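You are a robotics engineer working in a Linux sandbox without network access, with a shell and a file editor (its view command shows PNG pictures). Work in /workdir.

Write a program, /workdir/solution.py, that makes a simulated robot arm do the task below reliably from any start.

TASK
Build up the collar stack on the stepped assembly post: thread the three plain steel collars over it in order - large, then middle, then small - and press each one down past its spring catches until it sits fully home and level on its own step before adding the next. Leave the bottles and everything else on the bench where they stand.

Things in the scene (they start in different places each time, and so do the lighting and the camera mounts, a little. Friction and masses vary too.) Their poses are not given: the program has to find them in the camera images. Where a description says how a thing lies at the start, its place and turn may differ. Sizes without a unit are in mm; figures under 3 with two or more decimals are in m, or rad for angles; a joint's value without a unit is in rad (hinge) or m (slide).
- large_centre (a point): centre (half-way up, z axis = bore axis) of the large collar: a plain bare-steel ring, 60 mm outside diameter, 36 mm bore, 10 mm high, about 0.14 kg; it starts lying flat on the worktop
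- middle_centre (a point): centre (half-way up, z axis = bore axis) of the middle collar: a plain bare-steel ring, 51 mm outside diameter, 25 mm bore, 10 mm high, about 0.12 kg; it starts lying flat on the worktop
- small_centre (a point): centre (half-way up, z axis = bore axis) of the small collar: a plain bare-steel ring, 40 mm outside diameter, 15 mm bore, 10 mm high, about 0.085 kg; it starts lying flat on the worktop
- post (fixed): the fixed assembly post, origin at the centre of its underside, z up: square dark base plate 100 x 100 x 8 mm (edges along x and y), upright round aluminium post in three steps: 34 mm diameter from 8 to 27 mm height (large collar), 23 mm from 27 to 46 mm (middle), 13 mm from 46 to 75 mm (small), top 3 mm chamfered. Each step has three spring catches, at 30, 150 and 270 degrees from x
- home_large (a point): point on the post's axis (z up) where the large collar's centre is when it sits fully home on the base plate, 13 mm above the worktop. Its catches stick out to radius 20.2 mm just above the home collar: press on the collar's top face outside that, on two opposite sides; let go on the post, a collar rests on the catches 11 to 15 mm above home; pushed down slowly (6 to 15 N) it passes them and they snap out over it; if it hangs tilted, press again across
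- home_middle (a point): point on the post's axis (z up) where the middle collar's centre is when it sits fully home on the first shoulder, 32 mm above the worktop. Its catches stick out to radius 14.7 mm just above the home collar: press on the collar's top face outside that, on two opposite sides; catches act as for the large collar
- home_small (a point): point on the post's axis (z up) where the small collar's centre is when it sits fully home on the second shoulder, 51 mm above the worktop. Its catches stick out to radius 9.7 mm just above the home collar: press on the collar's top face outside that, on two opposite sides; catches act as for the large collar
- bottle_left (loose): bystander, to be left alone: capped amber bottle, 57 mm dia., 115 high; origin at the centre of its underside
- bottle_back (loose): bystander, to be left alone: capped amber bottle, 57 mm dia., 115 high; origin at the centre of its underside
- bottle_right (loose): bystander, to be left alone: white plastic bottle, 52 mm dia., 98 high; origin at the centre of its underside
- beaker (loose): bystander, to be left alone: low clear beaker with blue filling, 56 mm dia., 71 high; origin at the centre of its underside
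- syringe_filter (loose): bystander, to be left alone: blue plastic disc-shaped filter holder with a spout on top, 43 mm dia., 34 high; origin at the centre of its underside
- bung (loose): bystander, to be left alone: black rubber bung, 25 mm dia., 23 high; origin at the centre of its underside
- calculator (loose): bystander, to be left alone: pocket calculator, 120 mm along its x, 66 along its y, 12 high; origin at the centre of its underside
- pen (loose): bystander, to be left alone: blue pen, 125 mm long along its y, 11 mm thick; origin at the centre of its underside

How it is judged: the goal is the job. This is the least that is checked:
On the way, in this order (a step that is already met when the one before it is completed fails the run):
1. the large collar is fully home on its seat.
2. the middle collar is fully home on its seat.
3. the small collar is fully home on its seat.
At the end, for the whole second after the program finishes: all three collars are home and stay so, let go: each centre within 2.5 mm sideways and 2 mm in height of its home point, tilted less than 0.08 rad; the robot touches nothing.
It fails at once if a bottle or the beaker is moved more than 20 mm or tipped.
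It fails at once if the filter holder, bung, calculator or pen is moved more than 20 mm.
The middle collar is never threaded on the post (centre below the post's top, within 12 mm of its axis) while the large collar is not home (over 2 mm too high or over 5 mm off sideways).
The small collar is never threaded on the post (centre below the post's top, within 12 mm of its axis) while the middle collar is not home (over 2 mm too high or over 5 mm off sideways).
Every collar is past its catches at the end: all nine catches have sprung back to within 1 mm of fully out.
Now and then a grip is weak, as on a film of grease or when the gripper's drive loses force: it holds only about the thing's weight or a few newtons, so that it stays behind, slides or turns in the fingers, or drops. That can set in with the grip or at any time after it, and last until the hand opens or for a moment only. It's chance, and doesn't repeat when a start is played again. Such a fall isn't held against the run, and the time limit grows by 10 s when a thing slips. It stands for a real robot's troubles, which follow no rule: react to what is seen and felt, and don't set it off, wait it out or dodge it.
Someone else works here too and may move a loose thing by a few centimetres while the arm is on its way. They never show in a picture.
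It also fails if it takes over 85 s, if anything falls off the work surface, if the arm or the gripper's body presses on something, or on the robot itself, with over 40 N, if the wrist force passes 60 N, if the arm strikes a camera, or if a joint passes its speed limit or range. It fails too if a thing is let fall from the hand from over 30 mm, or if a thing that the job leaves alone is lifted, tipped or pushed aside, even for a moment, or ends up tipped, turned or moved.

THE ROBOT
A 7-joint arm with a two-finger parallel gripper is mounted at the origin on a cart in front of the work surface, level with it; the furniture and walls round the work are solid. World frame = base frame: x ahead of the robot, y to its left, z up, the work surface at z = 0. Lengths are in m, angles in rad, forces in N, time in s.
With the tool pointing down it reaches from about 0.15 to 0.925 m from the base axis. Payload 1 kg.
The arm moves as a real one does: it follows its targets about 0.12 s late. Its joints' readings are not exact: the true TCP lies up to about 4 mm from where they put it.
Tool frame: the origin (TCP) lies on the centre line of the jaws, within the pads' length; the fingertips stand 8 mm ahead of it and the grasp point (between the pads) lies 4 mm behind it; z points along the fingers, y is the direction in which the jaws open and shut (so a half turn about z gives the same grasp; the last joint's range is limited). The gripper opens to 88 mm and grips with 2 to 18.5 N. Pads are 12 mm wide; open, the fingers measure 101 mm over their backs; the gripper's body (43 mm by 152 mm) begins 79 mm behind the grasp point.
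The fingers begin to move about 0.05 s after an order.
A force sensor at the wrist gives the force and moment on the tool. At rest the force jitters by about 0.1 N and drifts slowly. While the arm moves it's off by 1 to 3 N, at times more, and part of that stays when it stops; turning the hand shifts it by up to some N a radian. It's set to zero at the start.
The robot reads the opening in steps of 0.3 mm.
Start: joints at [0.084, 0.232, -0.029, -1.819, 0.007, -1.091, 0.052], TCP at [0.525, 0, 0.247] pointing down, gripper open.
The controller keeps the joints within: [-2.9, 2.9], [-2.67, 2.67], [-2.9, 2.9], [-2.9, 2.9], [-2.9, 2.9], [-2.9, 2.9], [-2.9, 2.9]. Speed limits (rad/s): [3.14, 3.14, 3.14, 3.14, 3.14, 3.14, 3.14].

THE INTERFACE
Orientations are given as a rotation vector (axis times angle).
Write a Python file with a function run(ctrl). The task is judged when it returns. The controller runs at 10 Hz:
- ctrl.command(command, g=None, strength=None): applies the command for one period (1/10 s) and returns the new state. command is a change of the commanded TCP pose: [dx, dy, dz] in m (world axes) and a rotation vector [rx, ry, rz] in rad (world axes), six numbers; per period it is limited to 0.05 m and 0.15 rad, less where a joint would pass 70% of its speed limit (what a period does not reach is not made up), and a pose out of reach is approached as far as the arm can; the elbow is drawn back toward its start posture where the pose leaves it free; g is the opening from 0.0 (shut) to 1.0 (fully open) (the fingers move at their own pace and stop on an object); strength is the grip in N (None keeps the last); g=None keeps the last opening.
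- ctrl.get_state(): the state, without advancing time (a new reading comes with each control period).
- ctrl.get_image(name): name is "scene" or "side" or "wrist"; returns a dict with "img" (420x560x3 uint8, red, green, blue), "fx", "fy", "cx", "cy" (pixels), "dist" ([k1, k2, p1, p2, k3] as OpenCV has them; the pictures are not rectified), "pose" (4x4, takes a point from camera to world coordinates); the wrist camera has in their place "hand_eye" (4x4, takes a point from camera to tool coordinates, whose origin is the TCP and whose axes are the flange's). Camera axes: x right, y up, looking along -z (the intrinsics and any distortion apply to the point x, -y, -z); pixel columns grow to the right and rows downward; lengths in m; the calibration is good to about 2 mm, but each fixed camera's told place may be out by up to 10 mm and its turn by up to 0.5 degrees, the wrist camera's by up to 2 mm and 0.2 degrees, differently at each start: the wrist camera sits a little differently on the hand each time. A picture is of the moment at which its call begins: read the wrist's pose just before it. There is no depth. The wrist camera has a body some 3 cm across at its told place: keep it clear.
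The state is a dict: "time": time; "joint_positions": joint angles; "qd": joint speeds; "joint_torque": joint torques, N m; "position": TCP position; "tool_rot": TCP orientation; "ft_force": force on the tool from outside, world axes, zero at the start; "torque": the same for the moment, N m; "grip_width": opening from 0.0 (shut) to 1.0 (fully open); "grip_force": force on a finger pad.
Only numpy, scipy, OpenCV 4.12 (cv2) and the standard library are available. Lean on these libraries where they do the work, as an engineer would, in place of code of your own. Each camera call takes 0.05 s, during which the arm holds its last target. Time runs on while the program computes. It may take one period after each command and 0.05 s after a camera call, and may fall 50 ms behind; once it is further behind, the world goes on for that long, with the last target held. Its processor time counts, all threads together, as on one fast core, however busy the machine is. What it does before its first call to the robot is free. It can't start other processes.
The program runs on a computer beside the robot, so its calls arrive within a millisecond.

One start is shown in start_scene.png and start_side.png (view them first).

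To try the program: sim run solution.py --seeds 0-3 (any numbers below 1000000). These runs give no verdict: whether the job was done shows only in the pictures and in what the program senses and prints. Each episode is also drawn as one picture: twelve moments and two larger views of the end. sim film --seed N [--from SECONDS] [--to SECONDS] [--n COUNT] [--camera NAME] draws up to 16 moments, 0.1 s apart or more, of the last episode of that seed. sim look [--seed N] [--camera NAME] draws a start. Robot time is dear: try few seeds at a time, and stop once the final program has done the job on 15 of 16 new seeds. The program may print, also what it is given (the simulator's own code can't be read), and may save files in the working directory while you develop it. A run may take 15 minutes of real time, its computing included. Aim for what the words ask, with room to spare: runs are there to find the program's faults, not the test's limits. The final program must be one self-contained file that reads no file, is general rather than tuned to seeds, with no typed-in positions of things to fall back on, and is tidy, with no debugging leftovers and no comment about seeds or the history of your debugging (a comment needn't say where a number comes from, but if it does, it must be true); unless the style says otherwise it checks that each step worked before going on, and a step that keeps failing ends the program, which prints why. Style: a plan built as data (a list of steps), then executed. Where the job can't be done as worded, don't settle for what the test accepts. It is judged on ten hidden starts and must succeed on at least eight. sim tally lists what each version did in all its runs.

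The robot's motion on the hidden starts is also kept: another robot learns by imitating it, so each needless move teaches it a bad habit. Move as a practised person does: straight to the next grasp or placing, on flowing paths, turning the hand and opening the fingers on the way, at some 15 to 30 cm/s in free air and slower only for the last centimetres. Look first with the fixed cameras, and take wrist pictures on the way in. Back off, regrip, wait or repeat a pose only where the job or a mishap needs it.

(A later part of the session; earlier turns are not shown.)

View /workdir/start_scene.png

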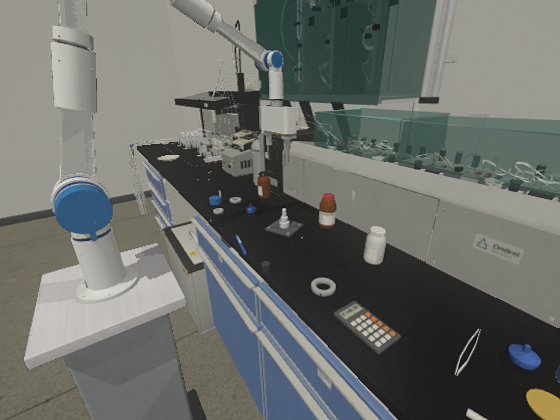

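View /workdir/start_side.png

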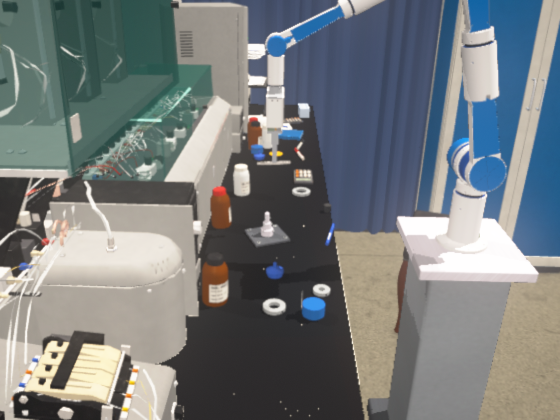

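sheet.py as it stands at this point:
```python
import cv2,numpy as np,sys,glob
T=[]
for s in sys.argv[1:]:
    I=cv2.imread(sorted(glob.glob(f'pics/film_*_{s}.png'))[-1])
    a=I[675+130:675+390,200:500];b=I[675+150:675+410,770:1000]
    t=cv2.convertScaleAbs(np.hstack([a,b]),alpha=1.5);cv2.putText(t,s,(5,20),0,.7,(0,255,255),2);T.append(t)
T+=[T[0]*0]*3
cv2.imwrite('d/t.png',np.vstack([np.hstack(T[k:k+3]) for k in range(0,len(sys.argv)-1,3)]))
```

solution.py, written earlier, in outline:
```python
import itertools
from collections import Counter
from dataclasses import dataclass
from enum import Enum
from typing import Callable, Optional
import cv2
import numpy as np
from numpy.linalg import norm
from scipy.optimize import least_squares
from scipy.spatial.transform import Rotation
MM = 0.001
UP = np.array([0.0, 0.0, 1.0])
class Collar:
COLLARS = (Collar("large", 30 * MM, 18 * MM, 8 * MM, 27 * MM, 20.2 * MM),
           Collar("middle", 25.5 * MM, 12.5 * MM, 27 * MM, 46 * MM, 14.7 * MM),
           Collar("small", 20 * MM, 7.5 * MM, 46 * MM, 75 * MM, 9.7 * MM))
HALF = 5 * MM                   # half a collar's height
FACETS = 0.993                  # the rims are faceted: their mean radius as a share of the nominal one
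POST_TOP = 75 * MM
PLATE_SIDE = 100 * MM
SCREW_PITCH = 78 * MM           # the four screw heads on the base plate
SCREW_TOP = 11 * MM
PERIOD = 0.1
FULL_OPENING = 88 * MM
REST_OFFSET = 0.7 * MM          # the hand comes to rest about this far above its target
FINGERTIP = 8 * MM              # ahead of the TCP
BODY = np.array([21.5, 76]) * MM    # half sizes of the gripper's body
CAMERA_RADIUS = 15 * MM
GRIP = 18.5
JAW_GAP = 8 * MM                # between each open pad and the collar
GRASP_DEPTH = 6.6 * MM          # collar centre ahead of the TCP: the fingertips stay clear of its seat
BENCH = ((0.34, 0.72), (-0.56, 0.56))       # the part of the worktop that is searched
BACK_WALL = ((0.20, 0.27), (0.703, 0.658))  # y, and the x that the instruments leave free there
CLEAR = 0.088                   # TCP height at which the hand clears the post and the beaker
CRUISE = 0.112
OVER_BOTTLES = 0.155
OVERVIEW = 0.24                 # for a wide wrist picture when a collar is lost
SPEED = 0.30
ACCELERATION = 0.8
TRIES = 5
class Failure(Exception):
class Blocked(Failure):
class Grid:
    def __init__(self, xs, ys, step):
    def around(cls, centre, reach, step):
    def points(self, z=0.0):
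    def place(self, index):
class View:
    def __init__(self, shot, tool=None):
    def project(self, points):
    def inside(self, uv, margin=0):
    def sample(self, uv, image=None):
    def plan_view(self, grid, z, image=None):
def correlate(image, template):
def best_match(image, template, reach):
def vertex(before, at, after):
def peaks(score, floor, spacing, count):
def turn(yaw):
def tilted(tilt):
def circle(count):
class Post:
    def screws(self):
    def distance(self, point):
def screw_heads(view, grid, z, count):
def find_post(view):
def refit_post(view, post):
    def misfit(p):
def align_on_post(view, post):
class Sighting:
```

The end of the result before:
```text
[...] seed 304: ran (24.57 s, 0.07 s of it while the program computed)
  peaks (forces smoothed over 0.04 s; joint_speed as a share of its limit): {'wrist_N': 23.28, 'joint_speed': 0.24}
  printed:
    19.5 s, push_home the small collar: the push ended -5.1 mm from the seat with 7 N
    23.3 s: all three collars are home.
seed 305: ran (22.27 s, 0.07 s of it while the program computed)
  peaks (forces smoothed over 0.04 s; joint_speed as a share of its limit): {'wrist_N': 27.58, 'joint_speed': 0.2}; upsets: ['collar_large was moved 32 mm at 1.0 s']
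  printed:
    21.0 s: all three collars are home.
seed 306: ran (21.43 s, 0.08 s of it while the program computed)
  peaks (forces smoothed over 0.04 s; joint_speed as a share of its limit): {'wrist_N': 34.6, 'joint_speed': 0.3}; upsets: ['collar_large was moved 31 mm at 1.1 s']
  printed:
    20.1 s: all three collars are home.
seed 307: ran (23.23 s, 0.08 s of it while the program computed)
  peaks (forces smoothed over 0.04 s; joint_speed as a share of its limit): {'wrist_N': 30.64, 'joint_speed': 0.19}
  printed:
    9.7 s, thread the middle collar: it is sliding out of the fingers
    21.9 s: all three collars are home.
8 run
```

```bash
cd /workdir; sim film --seed 304 --from 18.4 --to 19.6 --n 4 --camera wrist; sim film --seed 307 --from 9.3 --to 10.8 --n 4 --camera wrist; python3 -c "
import cv2,glob,numpy as np
R=[]
for s in (304,307):
    I=cv2.imread(sorted(glob.glob('pics/part_*_%d.png'%s))[-1])
    R.append(np.hstack([I[y+170:y+450,x+220:x+500] for y in (0,450) for x in (0,600)]))
cv2.imwrite('d/u.png',cv2.convertScaleAbs(cv2.resize(np.vstack(R),None,fx=1.5,fy=1.5),alpha=1.4))"
sim run solution.py --seeds 308-315 | grep -v drawn
```

View /workdir/d/u.png

```text
picture: /workdir/pics/part_6_304.png
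picture: /workdir/pics/part_7_307.png
seed 308: ran (22.32 s, 0.07 s of it while the program computed)
  peaks (forces smoothed over 0.04 s; joint_speed as a share of its limit): {'wrist_N': 26.01, 'joint_speed': 0.17}; upsets: ['collar_large was moved 21 mm at 1.0 s']
  printed:
    21.0 s: all three collars are home.
seed 309: ran (24.44 s, 0.09 s of it while the program computed)
  peaks (forces smoothed over 0.04 s; joint_speed as a share of its limit): {'wrist_N': 34.71, 'joint_speed': 0.22}
  printed:
    9.3 s, thread the middle collar: it slipped out of the fingers
    23.1 s: all three collars are home.
seed 310: ran (23.12 s, 0.07 s of it while the program computed)
  peaks (forces smoothed over 0.04 s; joint_speed as a share of its limit): {'wrist_N': 30.24, 'joint_speed': 0.18}
  printed:
    6.9 s, push_home the large collar: it slipped out of the fingers
    21.8 s: all three collars are home.
seed 311: ran (20.72 s, 0.07 s of it while the program computed)
  peaks (forces smoothed over 0.04 s; joint_speed as a share of its limit): {'wrist_N': 33.03, 'joint_speed': 0.21}
  printed:
    19.4 s: all three collars are home.
seed 312: ran (23.42 s, 0.07 s of it while the program computed)
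  peaks (forces smoothed over 0.04 s; joint_speed as a share of its limit): {'wrist_N': 31.37, 'joint_speed': 0.19}; upsets: ['collar_large was moved 31 mm at 1.3 s']
  printed:
    15.9 s, thread the small collar: it slipped out of the fingers
    22.1 s: all three collars are home.
seed 313: ran (21.18 s, 0.08 s of it while the program computed)
  peaks (forces smoothed over 0.04 s; joint_speed as a share of its limit): {'wrist_N': 34.83, 'joint_speed': 0.19}; upsets: ['collar_large was moved 16 mm at 0.9 s']
  printed:
    19.9 s: all three collars are home.
seed 314: ran (20.76 s, 0.06 s of it while the program computed)
  peaks (forces smoothed over 0.04 s; joint_speed as a share of its limit): {'wrist_N': 33.68, 'joint_speed': 0.2}; upsets: ['collar_large was moved 18 mm at 0.9 s']
  printed:
    19.5 s: all three collars are home.
seed 315: ran (21.31 s, 0.06 s of it while the program computed)
  peaks (forces smoothed over 0.04 s; joint_speed as a share of its limit): {'wrist_N': 31.68, 'joint_speed': 0.22}
  printed:
    20.0 s: all three collars are home.
8 run
```

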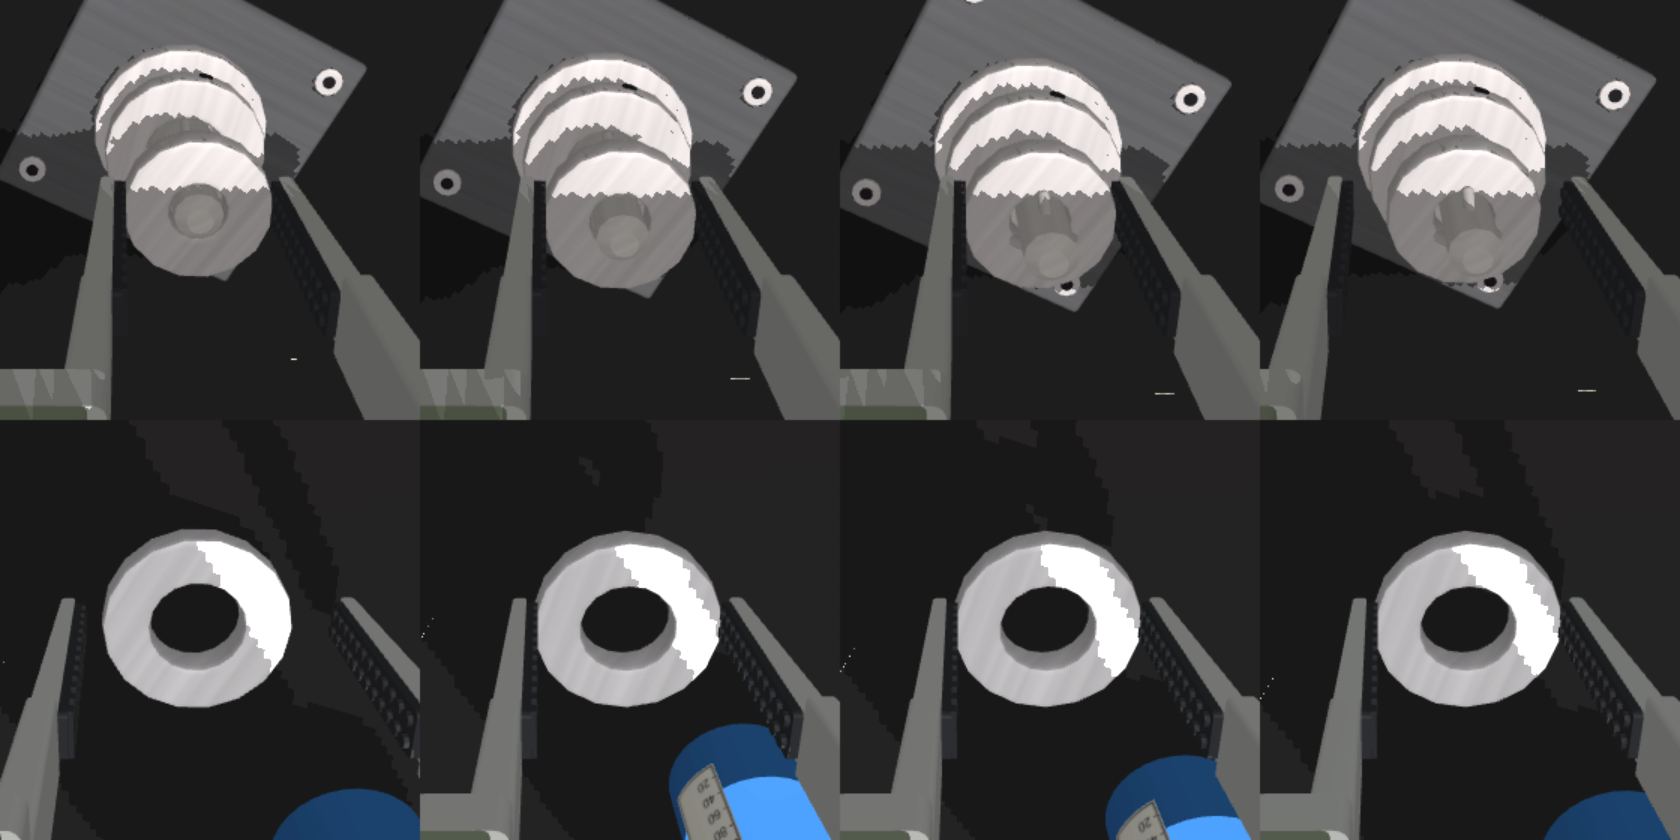

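```bash
cd /workdir; python3 sheet.py 300 301 302 303 304 305 306 307 308 309 310 311 312 313 314 315; cp d/t.png d/sheetB.png; sim film --seed 307 --from 9.4 --to 9.9 --n 6 --camera wrist;  cat solution.py tail.py > dev.py; sim run dev.py --seeds 307
cat > t12.py <<'E'
from solution import *
import pickle,glob
np.set_printoptions(precision=1,suppress=True,linewidth=250)
def tool(s):
    T=np.eye(4);T[:3,:3]=Rotation.from_rotvec(s['tool_rot']).as_matrix();T[:3,3]=s['position'];return T
class C0:
    def get_state(s):return dict(position=np.array([.55,0,.05]))
for f in sorted(glob.glob('d/r_*.pkl')):
    D=pickle.load(open(f,'rb'));j=Job(C0());j.post=Post(*D['ev'][-1][3])
    for st,g in itertools.groupby(D['I'],lambda i:i[1]):
        if not st.startswith('thread'):continue
        C=[c for c in COLLARS if c.name in st][0];j.held=np.array([0,j.held[1],GRASP_DEPTH]);j.held_axis=-UP;o=[];t=[];pz=[]
        for n,_,s,im in g:
            v=View(im,tool(s));j.measure_held(v,C);o.append(j.held[2]*1e3);t.append(norm(j.held_axis[:2])*57)
            if j.post.distance(s['position'])<.09:
                q=refit_post(v,j.post)
                if q:pz.append((q.origin[2]-j.post.origin[2])*1e3)
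        if max(o)>8.4 or min(o)<5.5 or max(t)>3 or np.abs(pz).max(initial=0)>1.2:print(f,st,np.array(o),np.array(t),np.array(pz))
E
python3 t12.py; ls pics/part*307*
```

View /workdir/pics/part_8_307.png

```text
picture: /workdir/pics/part_8_307.png
seed 307: ran (22.41 s, 0.11 s of it while the program computed)
  peaks (forces smoothed over 0.04 s; joint_speed as a share of its limit): {'wrist_N': 30.09, 'joint_speed': 0.19}
  printed:
      0.0-2.7 pick large at [ 512.4 -335.6    5. ] yaw 0 sup 0.98 w 59.5
      2.7-5.3 thread large held [-0.5  3.   7.3] tilt 0.00 post [516.2 -27.4  -0.8] yaw 0 err [0.3 0.4]
         push_home large: h 0.1 solid True Fz 0 0 0 5 15 6 8 6 4 13 23 lat 5
         seen h -1
      6.7-9.5 pick middle at [487.7 329.    4.8] yaw 0 sup 0.94 w 50.5
      9.5-9.9 thread middle held [0.  3.  6.6] tilt 0.00 post [516.2 -27.4  -1.2] yaw 0 err [-27.7 353.4]
    9.9 s, thread the middle collar: it slipped out of the fingers
      9.9-10.1 search middle 
      10.1-11.1 pick middle at [485.7 326.4   4.7] yaw 0 sup 0.97 w 49.2
      11.1-13.6 thread middle held [-0.2  3.   7.1] tilt 0.00 post [516.2 -27.2  -1.2] yaw 0 err [-0.   0.3]
         push_home middle: h 0.3 solid True Fz 0 1 1 6 13 3 3 2 1 21 29 lat 6
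         seen h -1
      15.0-17.1 pick small at [431.3 119.7   4.4] yaw 0 sup 0.99 w 38.6
      17.1-18.7 thread small held [-0.4  3.1  7.7] tilt 0.00 post [516.1 -27.1  -1.1] yaw 0 err [-0.3 -0.5]
         push_home small: h -0.2 solid True Fz -0 0 -0 -0 0 0 0 2 9 3 1 1 1 16 26 lat 6
         seen h -1
    21.1 s: all three collars are home.
    /workdir/d/r_222831992.pkl
seed 307 drawn, picture: /workdir/pics/film_76_307.png
1 run
d/r_219086606.pkl thread large [5.3 5.2 5.2 5.4 5.4 5.4 5.4] [0.  0.1 0.1 0.2 0.2 0.2 0.2] [-0.4 -0.2 -0.2]
d/r_219086606.pkl thread middle [5.5 5.5 5.5 5.1 5.1 5.1] [0.1 0.1 0.2 0.2 0.2 0.2] [0.2 0. ]
d/r_219086606.pkl thread small [5.4 5.1 5.4 5.4] [0.  0.  0.1 0.1] [-0.2  0. ]
d/r_219097592.pkl thread middle [5.6 5.6 5.6 5.5 5.3 5.7 5.7 5.7] [0.1 0.1 0.2 0.3 0.4 0.5 0.5 0.5] [-0.5 -0.1 -0.2]
d/r_219103224.pkl thread large [4.9 5.  5.  5.1 5.1 5.1] [0.  0.  0.1 0.1 0.1 0.1] [-0.1 -0.4 -0.5]
d/r_219103224.pkl thread middle [5.3 5.3 5.3 5.4 5.4 5.4] [0.  0.  0.  0.1 0.1 0.1] [-0.1 -0.6 -0.2]
d/r_219103224.pkl thread small [5.3 4.9 5.  5.1 5.  5.  5.  5. ] [0.  0.1 0.1 0.1 0.2 0.2 0.2 0.2] [0. 0.]
d/r_219569759.pkl thread large [ 6.9  6.8 10.4] [0.1 0.3 0.4] [-0.1]
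d/r_219592086.pkl thread small [7.2 7.3 7.7 7.7] [12.1 12.  11.9 11.9] [ 1.2  0.5 -0. ]
d/r_219835410.pkl thread small [5.4 5.4 5.  5.1 5.3 5.3 5.3] [0.1 0.3 0.4 0.5 0.6 0.6 0.6] [-0.   0.3]
d/r_220196621.pkl thread small [ 6.8  6.9  7.1 10.2] [0.1 0.1 0.2 0.2] [-0.5]
d/r_220213156.pkl thread large [6.2 6.2 6.2 6.2 6.2] [0.1 0.1 0.1 0.1 0.1] [-1.3 -0.4]
pics/part_7_307.png
pics/part_8_307.png
```

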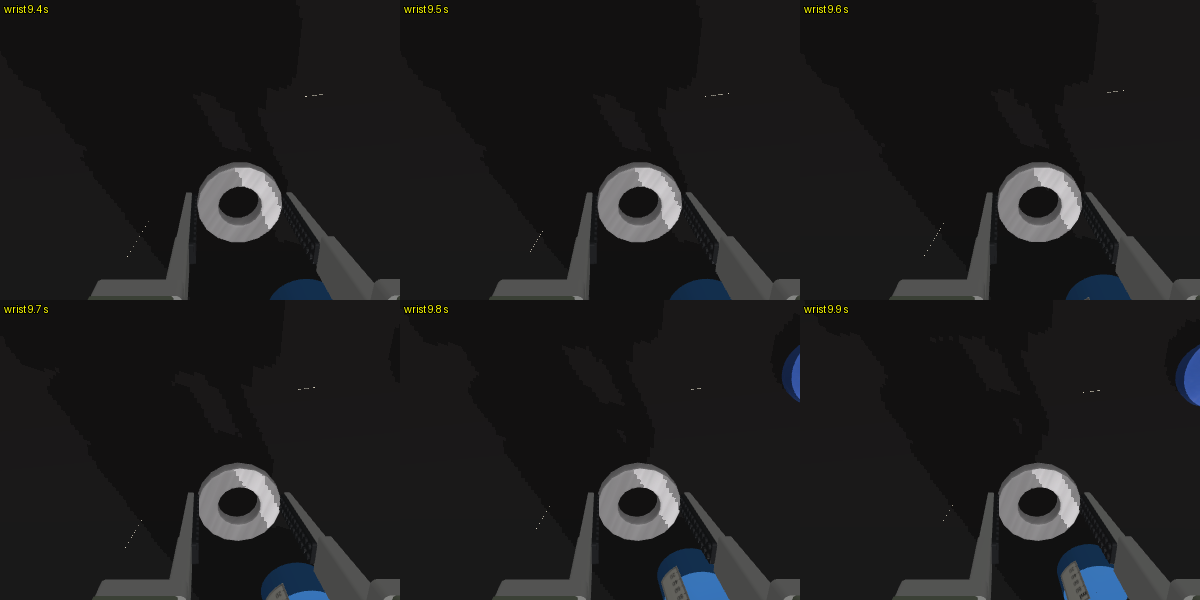

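```bash
cd /workdir; python3 - <<'E'
import pickle,numpy as np,cv2
np.set_printoptions(precision=1,suppress=True,linewidth=250)
D=pickle.load(open('d/r_222831992.pkl','rb'))
for s in D['S']:
    if 9.1<s['time']<11.7:print('%.2f'%s['time'],s['step'],s['position']*1e3,s['ft_force'],'%.1f %.1f'%(s['grip_width']*88,s['grip_force']),s['g'])
T=[]
for n,st,s,im in D['I']:
    if 9<s['time']<11.8:I=im['img'][150:420,190:480,::-1].copy();cv2.putText(I,'%.2f %s'%(s['time'],st),(5,20),0,.6,(0,255,255));T.append(I)
cv2.imwrite('d/u.png',np.hstack(T))
E
```

View /workdir/d/u.png

View /workdir/d/sheetB.png

```text
9.16 pick middle [488.2 328.9  21.3] [-0.2  0.3 -0.6] 66.8 0.0 None
9.26 pick middle [488.6 329.1  16.7] [-0.1  0.6  0.3] 66.8 0.0 None
9.36 pick middle [488.3 329.   12.8] [ 0.5  0.3 -0.3] 62.9 0.0 0.0
9.46 pick middle [488.2 329.2  11.9] [-0.2  0.   2. ] 50.5 18.5 None
9.56 thread middle [488.  329.1  11.9] [ 0.3  0.7 -0.8] 50.5 18.5 None
9.66 thread middle [486.3 327.7  15.5] [ 0.2 -0.3 -2.3] 49.2 17.2 None
9.76 thread middle [486.6 327.5  28.7] [-0.3 -0.2 -0.5] 19.0 0.0 None
9.86 thread middle [488.4 329.   46.6] [0.2 0.2 1. ] 10.6 0.0 0.7613636363636365
9.96 search middle [488.9 329.5  52.8] [ 0.1 -0.1 -0.2] 26.9 0.0 0.7613636363636365
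10.11 search middle [488.1 329.   52.9] [-0.2 -0.  -0.1] 54.5 0.0 0.7613636363636365
10.26 pick middle [488.  328.9  52.6] [-0.3  0.2 -0.1] 66.5 0.0 None
10.41 pick middle [489.1 329.5  47.9] [ 0.  -0.3  0.5] 66.8 0.0 None
10.51 pick middle [488.5 328.9  39.1] [-0.1  0.8 -0.4] 66.8 0.0 None
10.66 pick middle [486.7 327.2  26.2] [ 0.3  0.4 -0.3] 66.8 0.0 None
10.76 pick middle [486.7 327.   20.5] [ 0.7  0.5 -0.4] 66.8 0.0 None
10.86 pick middle [486.3 326.6  15.5] [-0.  -0.  -0.1] 66.8 0.0 None
10.96 pick middle [486.1 326.3  12.2] [-0.5 -0.1 -0.1] 62.9 0.0 0.0
11.06 pick middle [486.1 326.5  11.5] [-0.1 -0.   0.5] 49.2 18.5 None
11.16 thread middle [485.9 326.4  11.5] [ 0.4  0.2 -1.3] 49.2 18.5 None
11.26 thread middle [484.4 325.1  15.3] [ 0.   0.  -1.5] 49.2 18.5 None
11.36 thread middle [484.1 324.8  28.1] [-1.1  0.2 -1.6] 49.2 18.5 None
11.51 thread middle [485.8 325.9  53.2] [ 0.  -0.3 -1.7] 49.2 18.5 None
11.61 thread middle [485.2 323.4  71.1] [ 0.  -0.7 -1.2] 49.2 18.5 None
```

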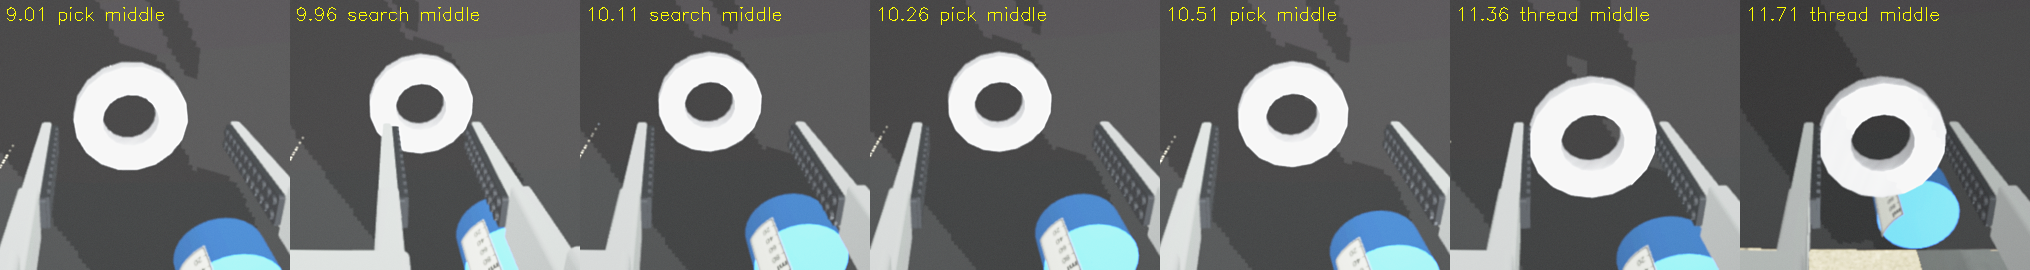

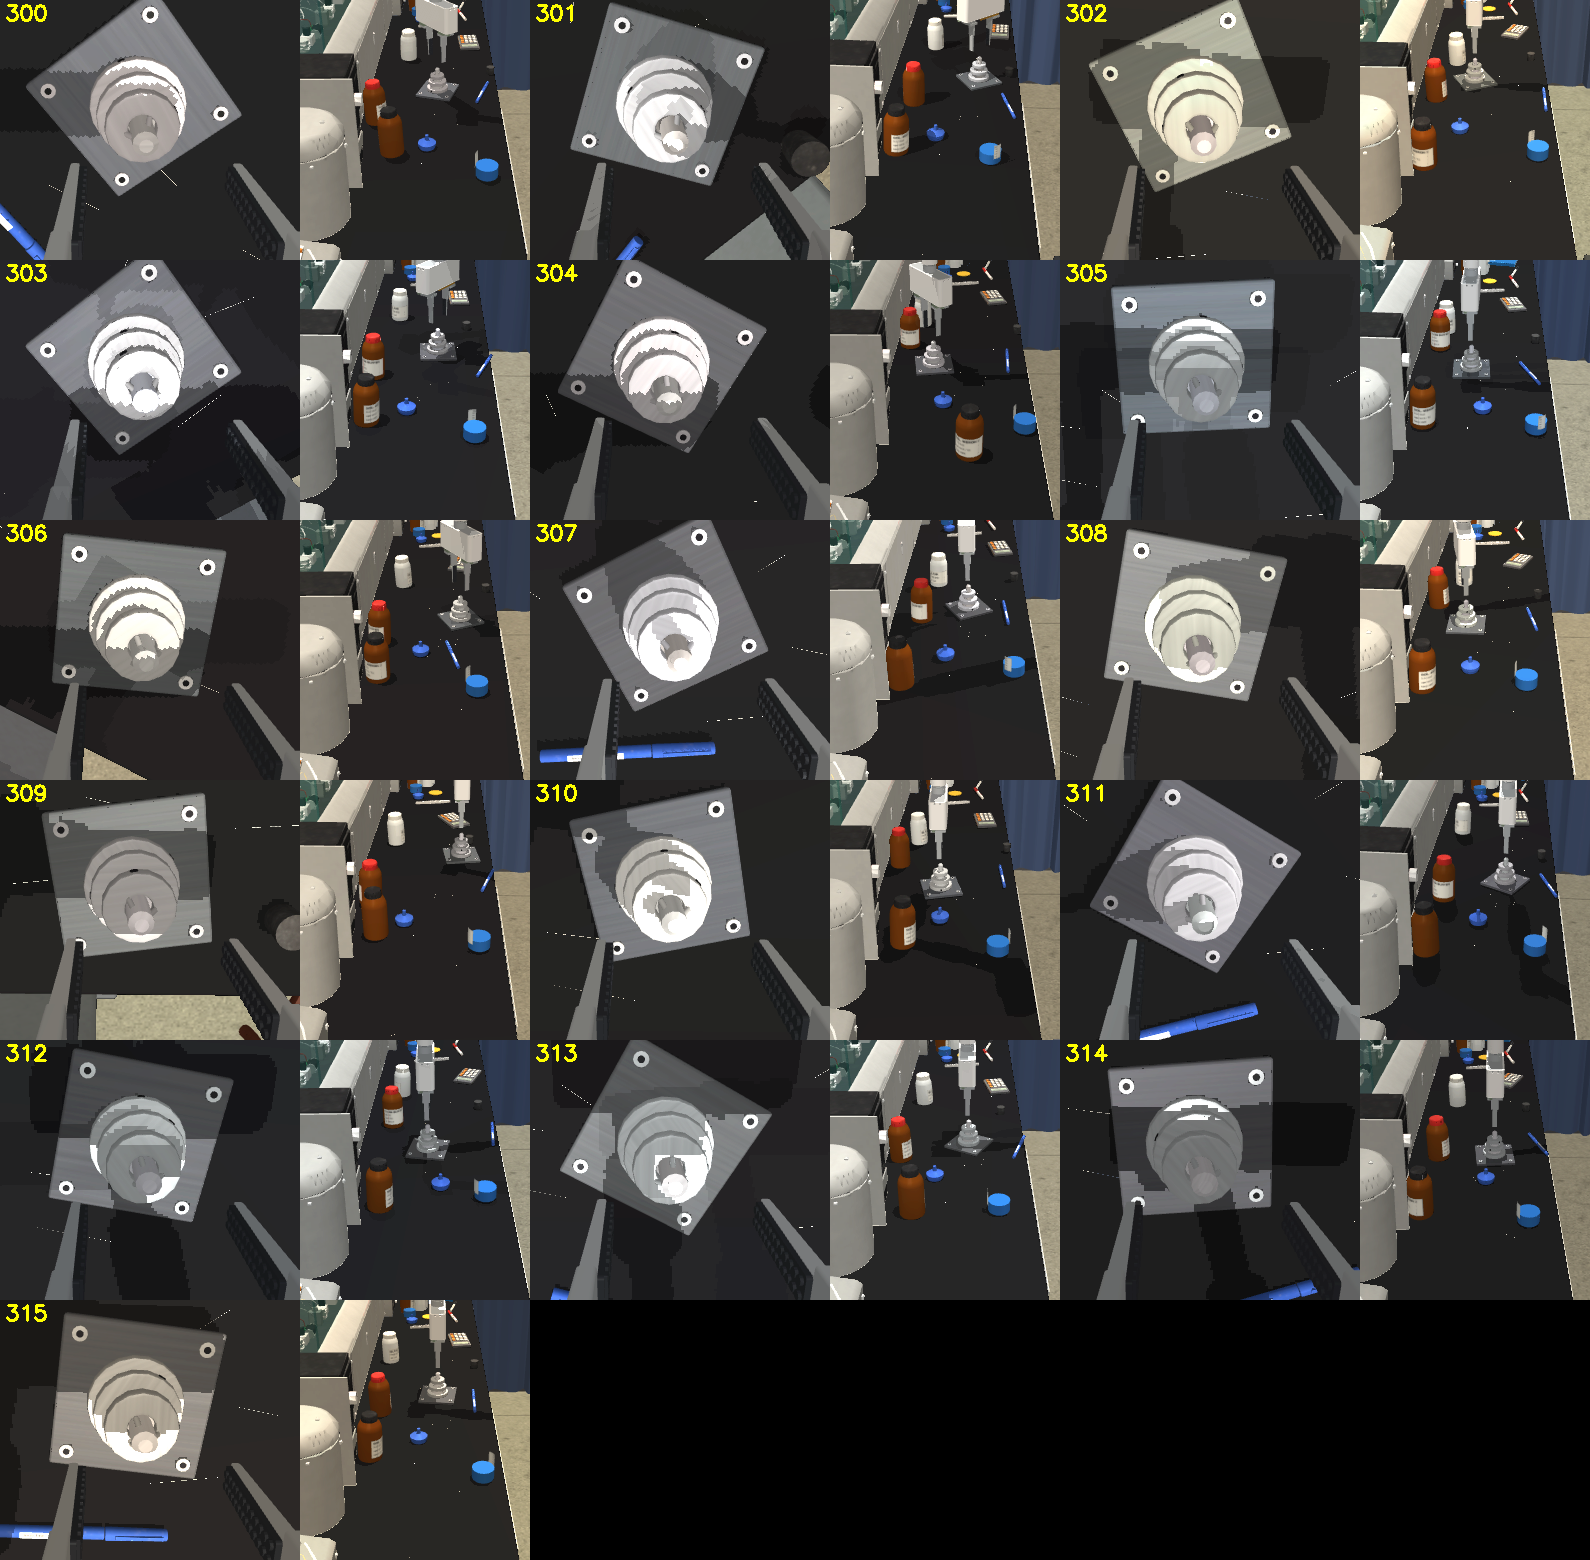

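```bash
cd /workdir; for s in $(seq 300 315); do sim film --seed $s --n 2 --camera side >/dev/null; sim film --seed $s --n 2 --camera scene > /dev/null; done
python3 - <<'E'
import cv2,glob,numpy as np,re
T=[]
for s in range(300,316):
    F=sorted(glob.glob(f'pics/part_*_{s}.png'),key=lambda f:int(f.split('_')[1]))[-2:];r=[]
    for f,(y0,y1,x0,x1) in zip(F,((150,370,190,400),(170,390,200,460))):
        I=cv2.imread(f);a,b=I[:,:600],I[:,600:];m=cv2.absdiff(a,b).max(2)>30
        o=cv2.convertScaleAbs(b,alpha=1.3);o[m]=(255,0,255);r.append(o[y0:y1,x0:x1])
    t=np.hstack(r);cv2.putText(t,str(s),(5,20),0,.7,(0,255,255),2);T.append(t)
cv2.imwrite('d/t.png',np.vstack([np.hstack(T[k:k+4]) for k in range(0,16,4)]))
E
sim tally; md5sum solution.py; grep -nE 'seed|open\(|pickle|debug' solution.py; sed -n 1,70p solution.py
```

View /workdir/d/t.png

```text
versions 1-7: 27 runs
version 8, devf1.py: 2 runs, on seeds 12-13; peak wrist force 27 N, highest fall 0 mm, largest shift of a thing to be left alone 0 mm
version 9, devf2.py: 2 runs, on seeds 8-9; peak wrist force 35 N, highest fall 77 mm, largest shift of a thing to be left alone 1 mm
version 10, devf2.py: 3 runs, on seeds 14-16; peak wrist force 39 N, highest fall 50 mm, largest shift of a thing to be left alone 0 mm
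version 11, devf3.py: 1 runs, on seeds 10; peak wrist force 31 N, highest fall 0 mm, largest shift of a thing to be left alone 0 mm
version 12, devf2.py: 3 runs, on seeds 17-19; peak wrist force 34 N, highest fall 31 mm, largest shift of a thing to be left alone 0 mm
version 13, devf2.py: 1 runs, on seeds 17; peak wrist force 31 N, highest fall 27 mm, largest shift of a thing to be left alone 0 mm
version 14, solution.py: 8 runs, on seeds 100-107; peak wrist force 33 N, highest fall 0 mm, largest shift of a thing to be left alone 0 mm
version 15, dev.py: 2 runs, on seeds 103,106; peak wrist force 33 N, highest fall 0 mm, largest shift of a thing to be left alone 0 mm
version 16, solution.py: 8 runs, on seeds 200-207; peak wrist force 35 N, highest fall 0 mm, largest shift of a thing to be left alone 0 mm
version 17, dev.py: 2 runs, on seeds 201,206; peak wrist force 31 N, highest fall 0 mm, largest shift of a thing to be left alone 0 mm
version 18, solution.py as it stands: 16 runs, on seeds 300-315; peak wrist force 36 N, highest fall 18 mm, largest shift of a thing to be left alone 0 mm
version 19, dev.py: 1 runs, on seeds 307; peak wrist force 30 N, highest fall 0 mm, largest shift of a thing to be left alone 0 mm
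952eaac8972ae465cec3828ae2349e35  solution.py
"""Thread three steel collars over a stepped post and press each one home.

The fixed cameras give the rough layout. The wrist camera follows each collar on the way in,
measures it again in the hand, and finds the post by the four screws of its base plate. Collar
and post are seen by the same camera, so most of the arm's own error drops out. A collar is
pushed past its catches while it is still held; if the grip gives way, the fingertips press it.
"""
import itertools
from collections import Counter
from dataclasses import dataclass
from enum import Enum
from typing import Callable, Optional

import cv2
import numpy as np
from numpy.linalg import norm
from scipy.optimize import least_squares
from scipy.spatial.transform import Rotation

cv2.setNumThreads(1)

MM = 0.001
UP = np.array([0.0, 0.0, 1.0])

# ---------------------------------------------------------------- parts, robot and room


@dataclass(frozen=True)
class Collar:
    name: str
    outer: float    # outside radius
    bore: float     # bore radius
    seat: float     # height of the face it sits on when home
    entry: float    # height at which its own step of the post ends
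    catch: float    # radius to which its catches stick out


COLLARS = (Collar("large", 30 * MM, 18 * MM, 8 * MM, 27 * MM, 20.2 * MM),
           Collar("middle", 25.5 * MM, 12.5 * MM, 27 * MM, 46 * MM, 14.7 * MM),
           Collar("small", 20 * MM, 7.5 * MM, 46 * MM, 75 * MM, 9.7 * MM))
HALF = 5 * MM                   # half a collar's height
FACETS = 0.993                  # the rims are faceted: their mean radius as a share of the nominal one
POST_TOP = 75 * MM
PLATE_SIDE = 100 * MM
SCREW_PITCH = 78 * MM           # the four screw heads on the base plate
SCREW_TOP = 11 * MM

PERIOD = 0.1
FULL_OPENING = 88 * MM
REST_OFFSET = 0.7 * MM          # the hand comes to rest about this far above its target
FINGERTIP = 8 * MM              # ahead of the TCP
BODY = np.array([21.5, 76]) * MM    # half sizes of the gripper's body
CAMERA_RADIUS = 15 * MM
GRIP = 18.5
JAW_GAP = 8 * MM                # between each open pad and the collar
GRASP_DEPTH = 6.6 * MM          # collar centre ahead of the TCP: the fingertips stay clear of its seat

BENCH = ((0.34, 0.72), (-0.56, 0.56))       # the part of the worktop that is searched
BACK_WALL = ((0.20, 0.27), (0.703, 0.658))  # y, and the x that the instruments leave free there
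CLEAR = 0.088                   # TCP height at which the hand clears the post and the beaker
CRUISE = 0.112
OVER_BOTTLES = 0.155
OVERVIEW = 0.24                 # for a wide wrist picture when a collar is lost
SPEED = 0.30
ACCELERATION = 0.8
TRIES = 5


class Failure(Exception):
    """A step did not work; the text says why."""
```

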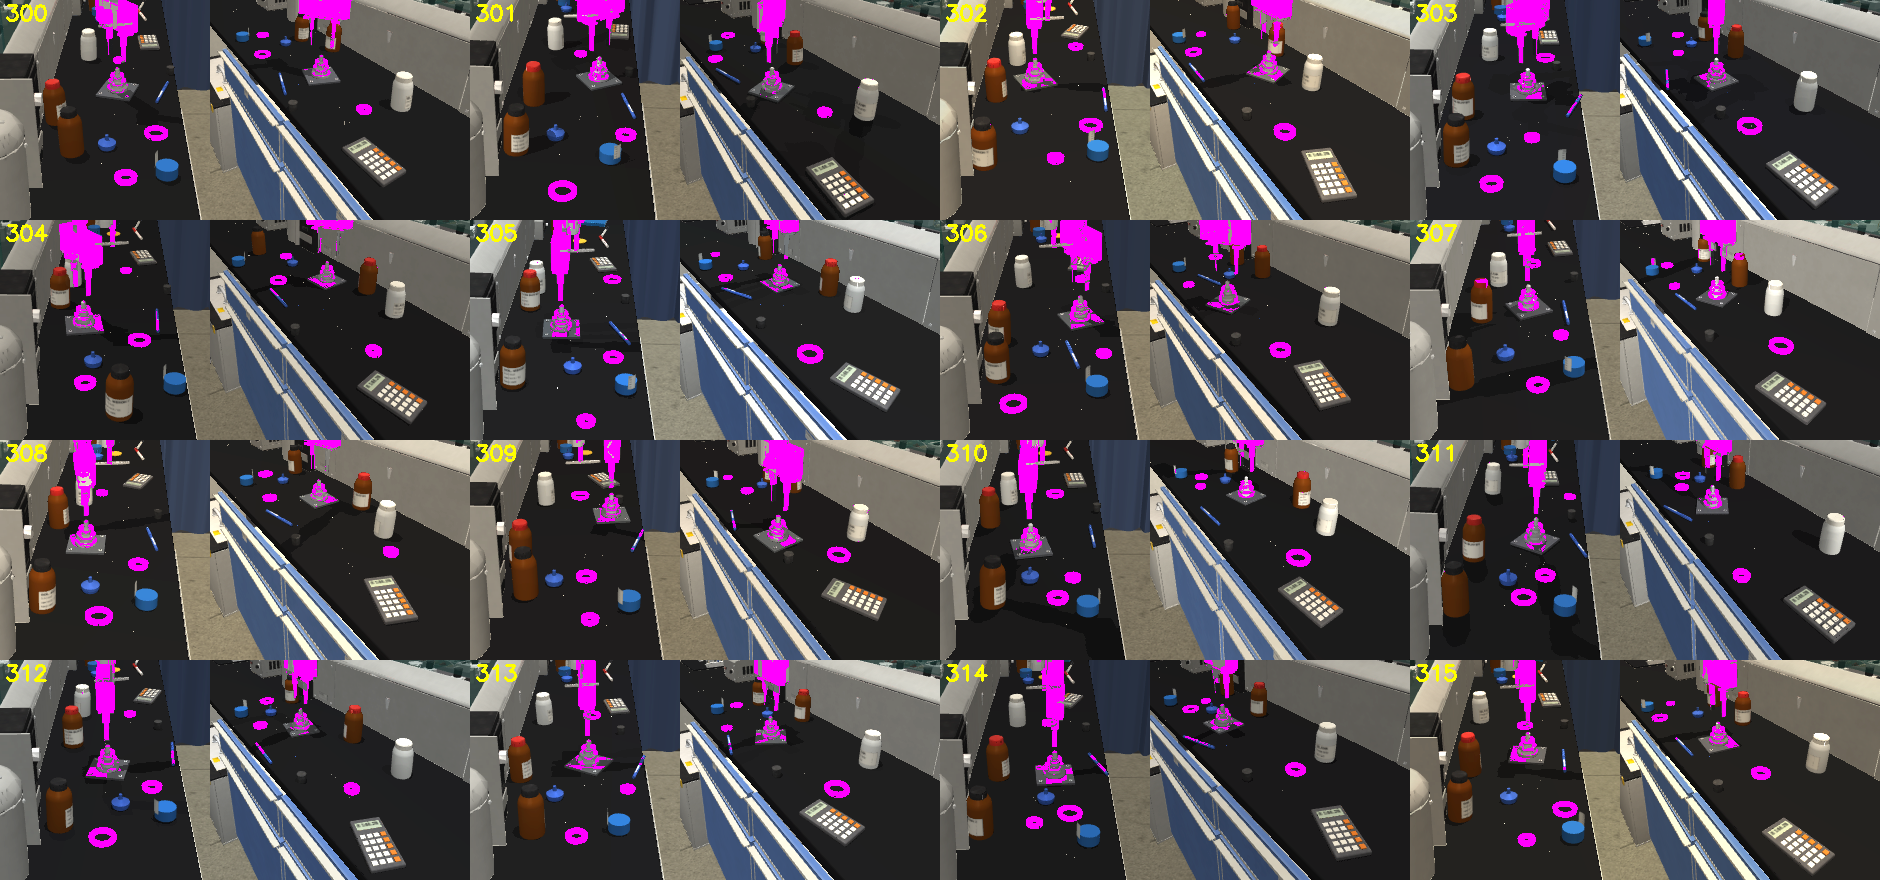

